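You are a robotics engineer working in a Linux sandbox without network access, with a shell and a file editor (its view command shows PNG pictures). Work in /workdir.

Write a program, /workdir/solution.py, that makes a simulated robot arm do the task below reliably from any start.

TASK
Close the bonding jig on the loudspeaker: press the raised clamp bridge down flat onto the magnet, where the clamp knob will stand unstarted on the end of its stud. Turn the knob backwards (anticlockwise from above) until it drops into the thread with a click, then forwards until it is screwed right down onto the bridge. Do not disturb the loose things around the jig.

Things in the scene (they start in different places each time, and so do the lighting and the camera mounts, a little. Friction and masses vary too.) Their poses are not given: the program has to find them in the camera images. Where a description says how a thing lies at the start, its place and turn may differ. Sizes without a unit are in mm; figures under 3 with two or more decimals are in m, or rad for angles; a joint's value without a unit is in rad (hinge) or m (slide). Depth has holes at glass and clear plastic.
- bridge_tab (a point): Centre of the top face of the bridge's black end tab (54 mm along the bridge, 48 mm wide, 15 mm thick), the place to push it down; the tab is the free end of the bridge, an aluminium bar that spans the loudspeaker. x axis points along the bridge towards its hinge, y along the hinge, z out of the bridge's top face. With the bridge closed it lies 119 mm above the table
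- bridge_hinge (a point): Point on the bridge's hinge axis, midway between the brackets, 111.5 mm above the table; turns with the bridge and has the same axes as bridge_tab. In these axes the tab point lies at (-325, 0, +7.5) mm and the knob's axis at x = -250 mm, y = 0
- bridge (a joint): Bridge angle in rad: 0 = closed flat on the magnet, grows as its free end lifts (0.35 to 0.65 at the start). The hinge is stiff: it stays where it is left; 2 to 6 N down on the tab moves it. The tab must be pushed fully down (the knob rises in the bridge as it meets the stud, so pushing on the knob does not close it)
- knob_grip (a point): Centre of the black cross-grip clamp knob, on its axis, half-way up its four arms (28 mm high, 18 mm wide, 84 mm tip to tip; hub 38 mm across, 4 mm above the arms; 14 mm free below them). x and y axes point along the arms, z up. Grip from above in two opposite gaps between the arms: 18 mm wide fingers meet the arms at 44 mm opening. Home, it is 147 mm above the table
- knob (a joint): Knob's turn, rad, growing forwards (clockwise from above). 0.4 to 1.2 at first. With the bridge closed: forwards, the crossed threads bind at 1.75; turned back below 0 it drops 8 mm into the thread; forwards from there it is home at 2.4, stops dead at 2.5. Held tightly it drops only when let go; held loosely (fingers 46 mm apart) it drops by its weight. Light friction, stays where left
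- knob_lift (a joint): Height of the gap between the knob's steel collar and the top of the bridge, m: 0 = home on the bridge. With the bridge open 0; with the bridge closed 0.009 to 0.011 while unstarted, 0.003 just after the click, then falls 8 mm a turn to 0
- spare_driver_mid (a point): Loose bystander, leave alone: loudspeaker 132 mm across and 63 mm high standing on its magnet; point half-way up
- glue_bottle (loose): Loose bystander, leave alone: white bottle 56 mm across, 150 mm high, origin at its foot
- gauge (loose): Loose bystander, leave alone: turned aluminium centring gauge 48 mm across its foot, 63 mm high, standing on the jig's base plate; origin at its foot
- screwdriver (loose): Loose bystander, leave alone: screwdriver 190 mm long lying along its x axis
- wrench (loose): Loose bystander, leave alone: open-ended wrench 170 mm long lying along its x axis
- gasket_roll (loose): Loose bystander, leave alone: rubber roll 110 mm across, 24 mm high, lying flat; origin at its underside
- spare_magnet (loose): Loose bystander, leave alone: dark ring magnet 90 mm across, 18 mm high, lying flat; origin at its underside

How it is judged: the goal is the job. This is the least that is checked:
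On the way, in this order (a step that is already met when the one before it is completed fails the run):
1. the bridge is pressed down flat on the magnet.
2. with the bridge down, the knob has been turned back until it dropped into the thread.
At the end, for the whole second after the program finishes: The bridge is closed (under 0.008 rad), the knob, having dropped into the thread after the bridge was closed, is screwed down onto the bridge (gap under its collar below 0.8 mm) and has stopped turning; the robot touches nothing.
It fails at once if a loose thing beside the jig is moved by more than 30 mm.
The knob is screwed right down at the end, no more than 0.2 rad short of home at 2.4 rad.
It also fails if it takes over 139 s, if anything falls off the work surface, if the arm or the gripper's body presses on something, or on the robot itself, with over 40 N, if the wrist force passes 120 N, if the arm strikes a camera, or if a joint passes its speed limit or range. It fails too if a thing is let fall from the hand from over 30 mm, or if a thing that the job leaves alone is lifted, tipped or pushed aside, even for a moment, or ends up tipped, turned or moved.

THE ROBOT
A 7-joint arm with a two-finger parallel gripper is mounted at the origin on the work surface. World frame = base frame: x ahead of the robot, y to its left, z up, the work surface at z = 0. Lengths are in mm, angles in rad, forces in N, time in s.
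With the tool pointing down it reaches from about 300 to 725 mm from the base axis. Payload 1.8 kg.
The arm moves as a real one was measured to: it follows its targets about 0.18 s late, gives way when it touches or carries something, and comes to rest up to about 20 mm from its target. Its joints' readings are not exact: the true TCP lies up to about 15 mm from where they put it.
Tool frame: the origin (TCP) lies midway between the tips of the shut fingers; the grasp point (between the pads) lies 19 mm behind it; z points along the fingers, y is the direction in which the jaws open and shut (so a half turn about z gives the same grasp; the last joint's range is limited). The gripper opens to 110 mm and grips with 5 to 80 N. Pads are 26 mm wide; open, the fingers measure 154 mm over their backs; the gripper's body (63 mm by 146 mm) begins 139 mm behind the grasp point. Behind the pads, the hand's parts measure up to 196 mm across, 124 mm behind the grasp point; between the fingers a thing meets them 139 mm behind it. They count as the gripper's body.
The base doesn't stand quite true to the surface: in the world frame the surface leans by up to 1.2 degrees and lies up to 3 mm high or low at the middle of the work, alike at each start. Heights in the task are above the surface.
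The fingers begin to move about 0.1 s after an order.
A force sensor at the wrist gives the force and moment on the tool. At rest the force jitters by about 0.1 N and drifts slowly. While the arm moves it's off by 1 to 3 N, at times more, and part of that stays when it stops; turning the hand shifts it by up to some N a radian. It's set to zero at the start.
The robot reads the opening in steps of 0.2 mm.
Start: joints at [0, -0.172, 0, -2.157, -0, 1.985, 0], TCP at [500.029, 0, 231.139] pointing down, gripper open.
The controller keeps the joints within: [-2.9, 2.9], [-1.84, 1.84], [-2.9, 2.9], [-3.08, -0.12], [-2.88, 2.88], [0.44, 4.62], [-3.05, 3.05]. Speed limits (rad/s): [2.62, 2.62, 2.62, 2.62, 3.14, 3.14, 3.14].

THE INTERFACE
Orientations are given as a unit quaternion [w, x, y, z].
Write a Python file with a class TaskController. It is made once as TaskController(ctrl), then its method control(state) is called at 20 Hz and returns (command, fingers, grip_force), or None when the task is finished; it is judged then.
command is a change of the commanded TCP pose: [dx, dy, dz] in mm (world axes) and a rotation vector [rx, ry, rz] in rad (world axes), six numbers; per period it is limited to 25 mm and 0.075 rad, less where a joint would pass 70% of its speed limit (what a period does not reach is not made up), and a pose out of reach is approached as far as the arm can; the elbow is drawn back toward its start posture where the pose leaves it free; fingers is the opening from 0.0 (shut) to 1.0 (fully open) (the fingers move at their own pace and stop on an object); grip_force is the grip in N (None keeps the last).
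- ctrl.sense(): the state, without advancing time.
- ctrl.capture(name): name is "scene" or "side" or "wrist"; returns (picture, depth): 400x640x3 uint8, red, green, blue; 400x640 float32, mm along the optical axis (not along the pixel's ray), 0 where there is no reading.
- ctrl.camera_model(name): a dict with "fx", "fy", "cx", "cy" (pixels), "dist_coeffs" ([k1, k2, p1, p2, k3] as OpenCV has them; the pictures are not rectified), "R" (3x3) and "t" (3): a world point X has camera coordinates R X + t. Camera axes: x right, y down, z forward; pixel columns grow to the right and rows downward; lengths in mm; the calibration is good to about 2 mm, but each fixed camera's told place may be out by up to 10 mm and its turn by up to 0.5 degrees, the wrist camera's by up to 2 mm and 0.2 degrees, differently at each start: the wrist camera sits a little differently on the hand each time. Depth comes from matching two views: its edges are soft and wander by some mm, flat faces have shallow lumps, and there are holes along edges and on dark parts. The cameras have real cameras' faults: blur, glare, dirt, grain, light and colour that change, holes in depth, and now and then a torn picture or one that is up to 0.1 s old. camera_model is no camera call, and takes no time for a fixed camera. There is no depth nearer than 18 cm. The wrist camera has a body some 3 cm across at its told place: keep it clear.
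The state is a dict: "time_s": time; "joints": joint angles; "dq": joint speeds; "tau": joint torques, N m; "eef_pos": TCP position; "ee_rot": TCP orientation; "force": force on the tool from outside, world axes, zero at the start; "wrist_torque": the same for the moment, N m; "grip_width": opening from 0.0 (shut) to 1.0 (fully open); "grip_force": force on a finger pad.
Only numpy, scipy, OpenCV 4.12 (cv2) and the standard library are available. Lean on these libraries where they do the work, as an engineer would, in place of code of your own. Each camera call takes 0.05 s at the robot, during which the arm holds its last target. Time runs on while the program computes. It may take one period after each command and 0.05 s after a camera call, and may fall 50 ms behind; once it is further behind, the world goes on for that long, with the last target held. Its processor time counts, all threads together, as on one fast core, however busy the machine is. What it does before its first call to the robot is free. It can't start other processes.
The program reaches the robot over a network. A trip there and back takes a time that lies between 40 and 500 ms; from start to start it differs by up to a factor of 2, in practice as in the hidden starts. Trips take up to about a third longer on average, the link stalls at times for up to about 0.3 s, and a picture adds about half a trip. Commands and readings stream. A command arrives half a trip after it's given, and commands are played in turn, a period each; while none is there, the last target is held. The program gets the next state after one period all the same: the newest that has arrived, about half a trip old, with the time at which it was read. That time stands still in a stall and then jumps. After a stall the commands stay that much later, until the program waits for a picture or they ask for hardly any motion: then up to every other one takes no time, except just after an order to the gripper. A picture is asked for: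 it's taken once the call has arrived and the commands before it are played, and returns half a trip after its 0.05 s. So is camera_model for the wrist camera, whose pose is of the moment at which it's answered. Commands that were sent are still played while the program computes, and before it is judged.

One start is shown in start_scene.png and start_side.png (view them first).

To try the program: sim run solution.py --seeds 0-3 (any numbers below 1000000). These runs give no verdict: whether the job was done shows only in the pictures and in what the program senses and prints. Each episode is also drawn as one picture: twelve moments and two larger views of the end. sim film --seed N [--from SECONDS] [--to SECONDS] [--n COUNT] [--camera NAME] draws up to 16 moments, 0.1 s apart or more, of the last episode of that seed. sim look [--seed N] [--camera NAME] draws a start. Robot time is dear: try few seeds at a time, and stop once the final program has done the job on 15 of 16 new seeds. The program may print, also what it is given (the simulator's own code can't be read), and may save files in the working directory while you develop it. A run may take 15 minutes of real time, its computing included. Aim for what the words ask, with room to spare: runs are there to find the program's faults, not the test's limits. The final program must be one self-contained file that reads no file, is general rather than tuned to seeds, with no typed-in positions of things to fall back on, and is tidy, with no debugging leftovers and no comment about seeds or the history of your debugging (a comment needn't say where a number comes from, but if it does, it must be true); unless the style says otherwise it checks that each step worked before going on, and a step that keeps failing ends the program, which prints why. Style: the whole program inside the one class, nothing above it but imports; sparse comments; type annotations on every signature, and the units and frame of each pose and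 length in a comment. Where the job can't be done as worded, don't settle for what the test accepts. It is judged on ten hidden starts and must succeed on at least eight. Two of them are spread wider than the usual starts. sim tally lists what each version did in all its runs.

View /workdir/start_scene.png

View /workdir/start_side.png

```bash
cd /workdir; ls -la; sim --help; sim run --help; sim look --help; sim film --help; nproc; python3 -V
```

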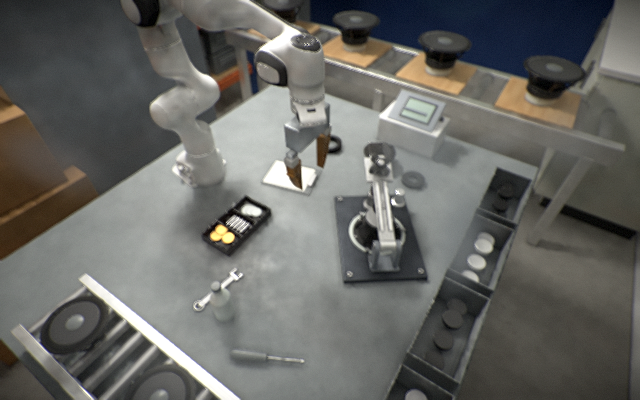

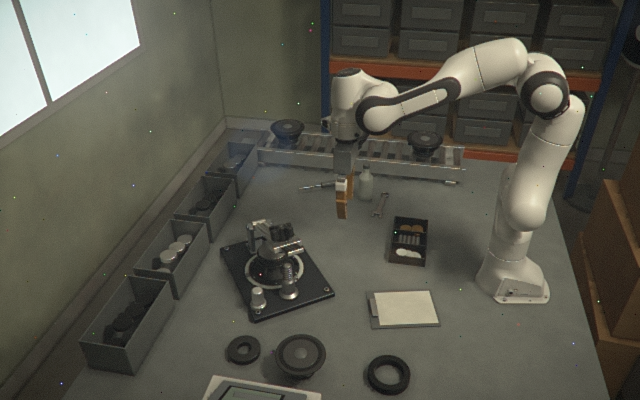

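```text
total 768
drwxr-xr-x  3 agent agent   4096 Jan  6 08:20 .
drwxr-xr-x 23 root  root    4096 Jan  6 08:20 ..
drwxr-xr-x  2 agent agent   4096 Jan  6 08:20 pics
-rw-r--r--  1 agent agent 397898 Jan  1  1970 start_scene.png
-rw-r--r--  1 agent agent 371972 Jan  1  1970 start_side.png
usage: sim [-h] {run,look,film,tally} ...

positional arguments:
  {run,look,film,tally}

options:
  -h, --help            show this help message and exit
usage: sim run [-h] [--seeds SEEDS] [--film] program

positional arguments:
  program

options:
  -h, --help     show this help message and exit
  --seeds SEEDS
  --film
usage: sim look [-h] [--seed SEED] [--camera CAMERA]

options:
  -h, --help       show this help message and exit
  --seed SEED
  --camera CAMERA
usage: sim film [-h] [--seed SEED] [--from START] [--to STOP] [--n N]
                [--camera CAMERA]

options:
  -h, --help       show this help message and exit
  --seed SEED
  --from START
  --to STOP
  --n N
  --camera CAMERA
4
Python 3.13.15
```

```bash
cd /workdir; mkdir -p d; cat > probe.py <<'E'
import numpy as np, pickle, time, os, cv2
class TaskController:
    def __init__(s, ctrl):
        s.c=ctrl; s.g=s.run()
    def control(s, st):
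        s.st=st
        return next(s.g,None)
    def run(s):
        out={}
        print(s.st)
        for n in ("scene","side","wrist"):
            t=s.c.sense()['time_s']
            im,d=s.c.capture(n); m=s.c.camera_model(n)
            out[n]=(im,d,m); print(n,t,s.c.sense()['time_s'])
        print(out['wrist'][2]); out['st']=s.st
        for i in range(20): yield [0,0,10,0,0,0],1.0,None
        for i in range(20): yield [0,0,0,0,0,0],1.0,None
        im,d=s.c.capture('wrist'); m=s.c.camera_model('wrist'); out['w2']=(im,d,m); out['st2']=s.st
        print(s.st)
        pickle.dump(out,open('d/p%d.pkl'%(time.time()*1000),'wb'))
E
sim run probe.py --seeds 0-5; ls d pics
```

```text
seed 0: ran (7.04 s)
  peaks (forces smoothed over 0.04 s; joint_speed as a share of its limit): {'wrist_N': 1.89, 'joint_speed': 0.25}
  printed:
    {'time_s': 0.0, 'joints': array([-7.95480946e-06, -1.71818264e-01,  1.51477460e-05, -2.15905984e+00,
           -1.29701859e-07,  1.98524742e+00,  1.48052677e-05]), 'dq': array([-9.15182152e-04, -2.59842446e-04, -5.33781389e-04, -1.27290513e-05,
            5.18697838e-04,  1.23254465e-03,  1.63798230e-04]), 'tau': array([-1.44240599e-01, -2.70446750e+01, -3.16196972e-01,  2.54419949e+01,
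            7.56954420e-01,  2.72281705e+00,  1.88214996e-02]), 'eef_pos': array([4.99115453e+02, 3.17551381e-03, 2.30093941e+02]), 'ee_rot': array([ 1.36512585e-06,  9.99999503e-01, -3.89280233e-06, -9.97079944e-04]), 'force': array([0., 0., 0.]), 'wrist_torque': array([-0.00312758, -0.00202303, -0.00470438]), 'grip_force': 0.0, 'grip_width': 1.0}
    scene 0.0 0.5
    side 0.5 1.1833
    wrist 1.1833 2.3333
    {'fx': 387.35, 'fy': 386.82, 'cx': 329.25, 'cy': 203.15, 'dist_coeffs': array([-0.05678,  0.06827, -0.00022,  0.00083, -0.02181]), 'R': array([[-5.99613245e-04, -9.99999816e-01,  9.64099111e-05],
           [-9.76953797e-01,  6.06373246e-04,  2.13450018e-01],
           [-2.13450037e-01,  3.37994293e-05, -9.76953981e-01]]), 't': array([ 22.04884441, 459.23556262, 563.87518891])}
    {'time_s': 4.3667, 'joints': array([ 1.00262160e-05, -1.63399234e-01, -8.80430914e-06, -1.64838794e+00,
           -8.97627133e-06,  1.49837445e+00,  7.00292644e-06]), 'dq': array([-6.07627568e-04,  6.35506301e-02,  5.51387903e-05,  7.47930484e-03,
            9.41892832e-04, -3.39065483e-04,  3.59232751e-04]), 'tau': array([-8.25799293e-02, -2.65192346e+01, -2.95699224e-01,  2.64116251e+01,
            8.49590619e-01,  2.25234014e+00,  9.76682260e-03]), 'eef_pos': array([ 4.98167373e+02, -2.64178255e-03,  4.26226704e+02]), 'ee_rot': array([ 3.73008484e-06,  9.99977603e-01, -3.19131000e-06,  6.69282497e-03]), 'force': array([-0.26524854,  0.23682338, -0.48064754]), 'wrist_torque': array([-0.00624526,  0.02285661,  0.00841214]), 'grip_force': 0.0, 'grip_width': 1.0}
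seed 1: ran (6.75 s)
  peaks (forces smoothed over 0.04 s; joint_speed as a share of its limit): {'wrist_N': 1.85, 'joint_speed': 0.24}
  printed:
    {'time_s': 0.0, 'joints': array([ 1.66845005e-06, -1.71809445e-01,  1.72725552e-06, -2.15906942e+00,
            2.58875069e-06,  1.98527287e+00, -4.21580746e-06]), 'dq': array([-7.93603150e-04,  4.89246904e-05,  1.05245283e-03,  7.06526367e-04,
            6.23062074e-04,  6.01454712e-04,  4.01993657e-04]), 'tau': array([-1.40158923e-01, -2.70143035e+01, -3.01596265e-01,  2.54781488e+01,
            7.84009003e-01,  2.73448185e+00,  1.83459629e-02]), 'eef_pos': array([4.99119313e+02, 2.38535331e-03, 2.30087242e+02]), 'ee_rot': array([-1.03702816e-06,  9.99999506e-01,  3.27045690e-06, -9.93552006e-04]), 'force': array([0., 0., 0.]), 'wrist_torque': array([ 0.00464233, -0.01062143,  0.00314246]), 'grip_force': 0.0, 'grip_width': 1.0}
    scene 0.0 0.4417
    side 0.4417 0.9833
    wrist 0.9833 2.225
    {'fx': 387.35, 'fy': 386.82, 'cx': 329.25, 'cy': 203.15, 'dist_coeffs': array([-0.05678,  0.06827, -0.00022,  0.00083, -0.02181]), 'R': array([[-5.99809168e-04, -9.99999815e-01,  9.63526367e-05],
           [-9.76953797e-01,  6.06552428e-04,  2.13450019e-01],
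           [-2.13450038e-01,  3.38972040e-05, -9.76953981e-01]]), 't': array([ 22.04569154, 459.23622934, 563.8713199 ])}
    {'time_s': 4.225, 'joints': array([-1.10292954e-06, -1.58555625e-01,  9.39892746e-06, -1.64766873e+00,
            4.28361708e-06,  1.49865451e+00,  2.06770978e-06]), 'dq': array([-2.10034160e-04,  3.99169901e-02,  4.04674071e-04,  9.06322760e-03,
           -7.35553164e-04,  6.38664122e-06,  3.51514366e-04]), 'tau': array([-7.86523922e-02, -2.71002696e+01, -3.11974089e-01,  2.65878125e+01,
            9.28331505e-01,  2.17076534e+00, -1.56341281e-02]), 'eef_pos': array([4.98878742e+02, 5.73045881e-03, 4.24174213e+02]), 'ee_rot': array([-1.41791663e-06,  9.99988620e-01,  3.22327038e-06,  4.77068363e-03]), 'force': array([ 0.31727904, -0.1083088 , -0.55044789]), 'wrist_torque': array([0.00396178, 0.01693143, 0.00917638]), 'grip_force': 0.0, 'grip_width': 1.0}
seed 2: ran (5.63 s)
  peaks (forces smoothed over 0.04 s; joint_speed as a share of its limit): {'wrist_N': 1.79, 'joint_speed': 0.23}
  printed:
    {'time_s': 0.0, 'joints': array([ 1.46213401e-05, -1.71809115e-01,  7.91654665e-06, -2.15906074e+00,
           -7.88112475e-06,  1.98528059e+00,  2.19751912e-06]), 'dq': array([ 0.00043451,  0.00038065,  0.00065303, -0.00061886,  0.00052043,
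            0.00017723,  0.00014499]), 'tau': array([-1.44788513e-01, -2.70421811e+01, -3.46988935e-01,  2.54416636e+01,
            7.65275027e-01,  2.72487832e+00, -1.40301240e-02]), 'eef_pos': array([4.99125688e+02, 8.81852115e-03, 2.30091848e+02]), 'ee_rot': array([ 4.29418359e-06,  9.99999514e-01,  1.17017236e-05, -9.85515680e-04]), 'force': array([0., 0., 0.]), 'wrist_torque': array([ 0.00116915,  0.00609955, -0.00332204]), 'grip_force': 0.0, 'grip_width': 1.0}
    scene 0.0 0.3167
    side 0.3167 0.7333
    wrist 0.7333 1.4583
    {'fx': 387.35, 'fy': 386.82, 'cx': 329.25, 'cy': 203.15, 'dist_coeffs': array([-0.05678,  0.06827, -0.00022,  0.00083, -0.02181]), 'R': array([[-5.99786416e-04, -9.99999815e-01,  9.62588654e-05],
           [-9.76953773e-01,  6.06510181e-04,  2.13450129e-01],
           [-2.13450148e-01,  3.39840259e-05, -9.76953957e-01]]), 't': array([ 22.0414099 , 459.24324944, 563.86877996])}
    {'time_s': 3.4417, 'joints': array([-6.69565304e-06, -1.55897730e-01,  7.42340269e-06, -1.64667669e+00,
            1.08518103e-05,  1.49884374e+00, -1.47251298e-05]), 'dq': array([ 6.23081049e-04,  6.45876698e-03,  5.02134933e-04,  6.91357932e-03,
            1.15927024e-03, -1.61325553e-05, -1.29656697e-04]), 'tau': array([ -0.06810787, -26.86778737,  -0.28917307,  26.42474169,
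             0.86405085,   2.12656879,  -0.02759294]), 'eef_pos': array([4.99418114e+02, 4.26116158e-03, 4.23328188e+02]), 'ee_rot': array([-4.80554590e-06,  9.99991870e-01,  8.09557830e-06,  4.03238048e-03]), 'force': array([ 0.26640289, -0.07023881,  0.08660242]), 'wrist_torque': array([-0.00120684,  0.01365866, -0.00345823]), 'grip_force': 0.0, 'grip_width': 1.0}
seed 3: ran (7.35 s)
  peaks (forces smoothed over 0.04 s; joint_speed as a share of its limit): {'wrist_N': 1.83, 'joint_speed': 0.24}
  printed:
    {'time_s': 0.0, 'joints': array([ 5.28792715e-06, -1.71810847e-01, -1.69510763e-06, -2.15906183e+00,
            1.55406370e-05,  1.98526780e+00,  5.23200664e-06]), 'dq': array([ 5.24658512e-07,  5.44738052e-04, -9.29323054e-06, -4.25276453e-04,
            1.17623262e-04, -5.35512200e-04,  3.65678456e-05]), 'tau': array([-1.13953482e-01, -2.70292114e+01, -3.31132288e-01,  2.54139267e+01,
            7.64485423e-01,  2.74250672e+00,  2.46846335e-02]), 'eef_pos': array([4.99120940e+02, 6.23929851e-03, 2.30091079e+02]), 'ee_rot': array([-7.24980956e-06,  9.99999508e-01, -3.94317733e-06, -9.91592323e-04]), 'force': array([0., 0., 0.]), 'wrist_torque': array([-0.00308967, -0.0042952 , -0.00656811]), 'grip_force': 0.0, 'grip_width': 1.0}
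    scene 0.0 0.5333
    side 0.5333 1.2083
    wrist 1.2083 2.5167
    {'fx': 387.35, 'fy': 386.82, 'cx': 329.25, 'cy': 203.15, 'dist_coeffs': array([-0.05678,  0.06827, -0.00022,  0.00083, -0.02181]), 'R': array([[-5.99448276e-04, -9.99999816e-01,  9.63019109e-05],
           [-9.76953795e-01,  6.06189026e-04,  2.13450029e-01],
           [-2.13450048e-01,  3.38697348e-05, -9.76953978e-01]]), 't': array([ 22.04665262, 459.23736025, 563.8730886 ])}
    {'time_s': 4.5, 'joints': array([ 6.02916998e-06, -1.64718802e-01, -2.12377355e-05, -1.64863993e+00,
           -5.72647850e-06,  1.49856903e+00,  4.05088677e-07]), 'dq': array([ 2.37265810e-04,  6.49493971e-02, -7.81348268e-05,  1.01996774e-02,
           -2.21426814e-05,  3.59362750e-04, -6.52067357e-04]), 'tau': array([-1.07264446e-01, -2.62774208e+01, -2.83194876e-01,  2.62645171e+01,
            8.92446356e-01,  2.14969061e+00, -2.27502550e-02]), 'eef_pos': array([ 4.98053116e+02, -9.78379838e-03,  4.26784048e+02]), 'ee_rot': array([ 1.16615940e-06,  9.99973180e-01, -7.90317655e-06,  7.32388261e-03]), 'force': array([-0.23551482,  0.09220919, -0.19106228]), 'wrist_torque': array([-0.00714334,  0.02595849,  0.0070226 ]), 'grip_force': 0.0, 'grip_width': 1.0}
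seed 4: ran (7.13 s)
  peaks (forces smoothed over 0.04 s; joint_speed as a share of its limit): {'wrist_N': 1.87, 'joint_speed': 0.24}
  printed:
    {'time_s': 0.0, 'joints': array([ 3.93631894e-06, -1.71809040e-01,  5.19910232e-06, -2.15905412e+00,
            4.59615838e-06,  1.98526714e+00, -1.56510107e-05]), 'dq': array([-3.24153329e-04, -2.84718128e-04, -2.26913092e-04,  1.83354037e-04,
            4.36495733e-04, -1.96181305e-04,  3.44121684e-05]), 'tau': array([-1.33889158e-01, -2.70667609e+01, -3.42231035e-01,  2.54472334e+01,
            7.50669032e-01,  2.76486184e+00, -2.13876260e-02]), 'eef_pos': array([4.99123831e+02, 5.73244973e-03, 2.30093761e+02]), 'ee_rot': array([-1.66141110e-06,  9.99999511e-01,  1.14269683e-05, -9.88965782e-04]), 'force': array([0., 0., 0.]), 'wrist_torque': array([ 0.01219971, -0.00876234,  0.0131011 ]), 'grip_force': 0.0, 'grip_width': 1.0}
    scene 0.0 0.5
    side 0.5 1.25
    wrist 1.25 2.3167
    {'fx': 387.35, 'fy': 386.82, 'cx': 329.25, 'cy': 203.15, 'dist_coeffs': array([-0.05678,  0.06827, -0.00022,  0.00083, -0.02181]), 'R': array([[-5.99641085e-04, -9.99999816e-01,  9.63460558e-05],
           [-9.76953800e-01,  6.06386814e-04,  2.13450004e-01],
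           [-2.13450023e-01,  3.38677468e-05, -9.76953984e-01]]), 't': array([ 22.04574744, 459.23442828, 563.87059698])}
    {'time_s': 4.3333, 'joints': array([ 1.81314739e-05, -1.59258794e-01, -2.20344087e-06, -1.64783716e+00,
           -3.17372561e-07,  1.49864378e+00, -1.09679934e-05]), 'dq': array([-0.00054976,  0.0458342 ,  0.00023809,  0.00926714, -0.00031578,
            0.00043004, -0.00029217]), 'tau': array([-9.15334813e-02, -2.70331020e+01, -3.39985191e-01,  2.65909532e+01,
            8.60871959e-01,  2.19583498e+00,  2.47478024e-02]), 'eef_pos': array([4.98771437e+02, 7.81413495e-03, 4.24445273e+02]), 'ee_rot': array([-2.90532010e-08,  9.99987336e-01,  1.34486695e-05,  5.03268754e-03]), 'force': array([ 0.37028424,  0.29962612, -0.55250643]), 'wrist_torque': array([0.01194037, 0.00115833, 0.00045194]), 'grip_force': 0.0, 'grip_width': 1.0}
seed 5: ran (6.62 s)
  peaks (forces smoothed over 0.04 s; joint_speed as a share of its limit): {'wrist_N': 1.75, 'joint_speed': 0.23}
  printed:
    {'time_s': 0.0, 'joints': array([ 6.01289790e-06, -1.71819244e-01,  2.69684694e-06, -2.15907651e+00,
            6.42424969e-06,  1.98525505e+00, -1.85656814e-05]), 'dq': array([-4.91565018e-04, -6.52501886e-04,  4.07607079e-04, -2.56898041e-05,
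            4.84099858e-04, -1.07824104e-03, -4.47630531e-04]), 'tau': array([ -0.12122126, -27.07413767,  -0.31439504,  25.39994685,
             0.74518842,   2.7173356 ,   0.03121567]), 'eef_pos': array([4.99111076e+02, 6.10032237e-03, 2.30087232e+02]), 'ee_rot': array([-2.71327862e-06,  9.99999499e-01,  1.23211725e-05, -1.00110548e-03]), 'force': array([0., 0., 0.]), 'wrist_torque': array([-0.00103102,  0.0027597 ,  0.00442383]), 'grip_force': 0.0, 'grip_width': 1.0}
    scene 0.0 0.5083
    side 0.5083 1.1417
    wrist 1.1417 2.125
    {'fx': 387.35, 'fy': 386.82, 'cx': 329.25, 'cy': 203.15, 'dist_coeffs': array([-0.05678,  0.06827, -0.00022,  0.00083, -0.02181]), 'R': array([[-5.99488270e-04, -9.99999816e-01,  9.64647555e-05],
           [-9.76953826e-01,  6.06262862e-04,  2.13449885e-01],
           [-2.13449904e-01,  3.37190902e-05, -9.76954010e-01]]), 't': array([ 22.04327371, 459.2430074 , 563.87125883])}
    {'time_s': 4.0917, 'joints': array([ 1.02794584e-05, -1.61039764e-01, -6.83872659e-06, -1.64809100e+00,
            2.51602015e-06,  1.49877555e+00, -1.04826942e-05]), 'dq': array([ 4.17169268e-04,  5.19813651e-02, -1.34898934e-03,  8.83514023e-03,
            8.67139834e-04,  1.80627019e-06, -1.10197639e-03]), 'tau': array([ -0.13377707, -26.78991275,  -0.29641543,  26.50047615,
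             0.87950214,   2.17721139,  -0.03277788]), 'eef_pos': array([4.98594432e+02, 2.54850693e-03, 4.25226803e+02]), 'ee_rot': array([-1.78208257e-06,  9.99982818e-01,  7.10049982e-06,  5.86212580e-03]), 'force': array([ 0.22740125, -0.16927783, -0.29891033]), 'wrist_torque': array([-0.01388352,  0.02011283,  0.00700397]), 'grip_force': 0.0, 'grip_width': 1.0}
seed 0 drawn, picture: /workdir/pics/film_6_0.png
seed 1 drawn, picture: /workdir/pics/film_6_1.png
seed 2 drawn, picture: /workdir/pics/film_6_2.png
seed 3 drawn, picture: /workdir/pics/film_6_3.png
seed 4 drawn, picture: /workdir/pics/film_6_4.png
seed 5 drawn, picture: /workdir/pics/film_6_5.png
6 run
d:
p1799223718990.pkl
p1799223719288.pkl
p1799223720814.pkl
p1799223720881.pkl
p1799223728876.pkl
p1799223729060.pkl

pics:
film_6_0.png
film_6_1.png
film_6_2.png
film_6_3.png
film_6_4.png
film_6_5.png
```

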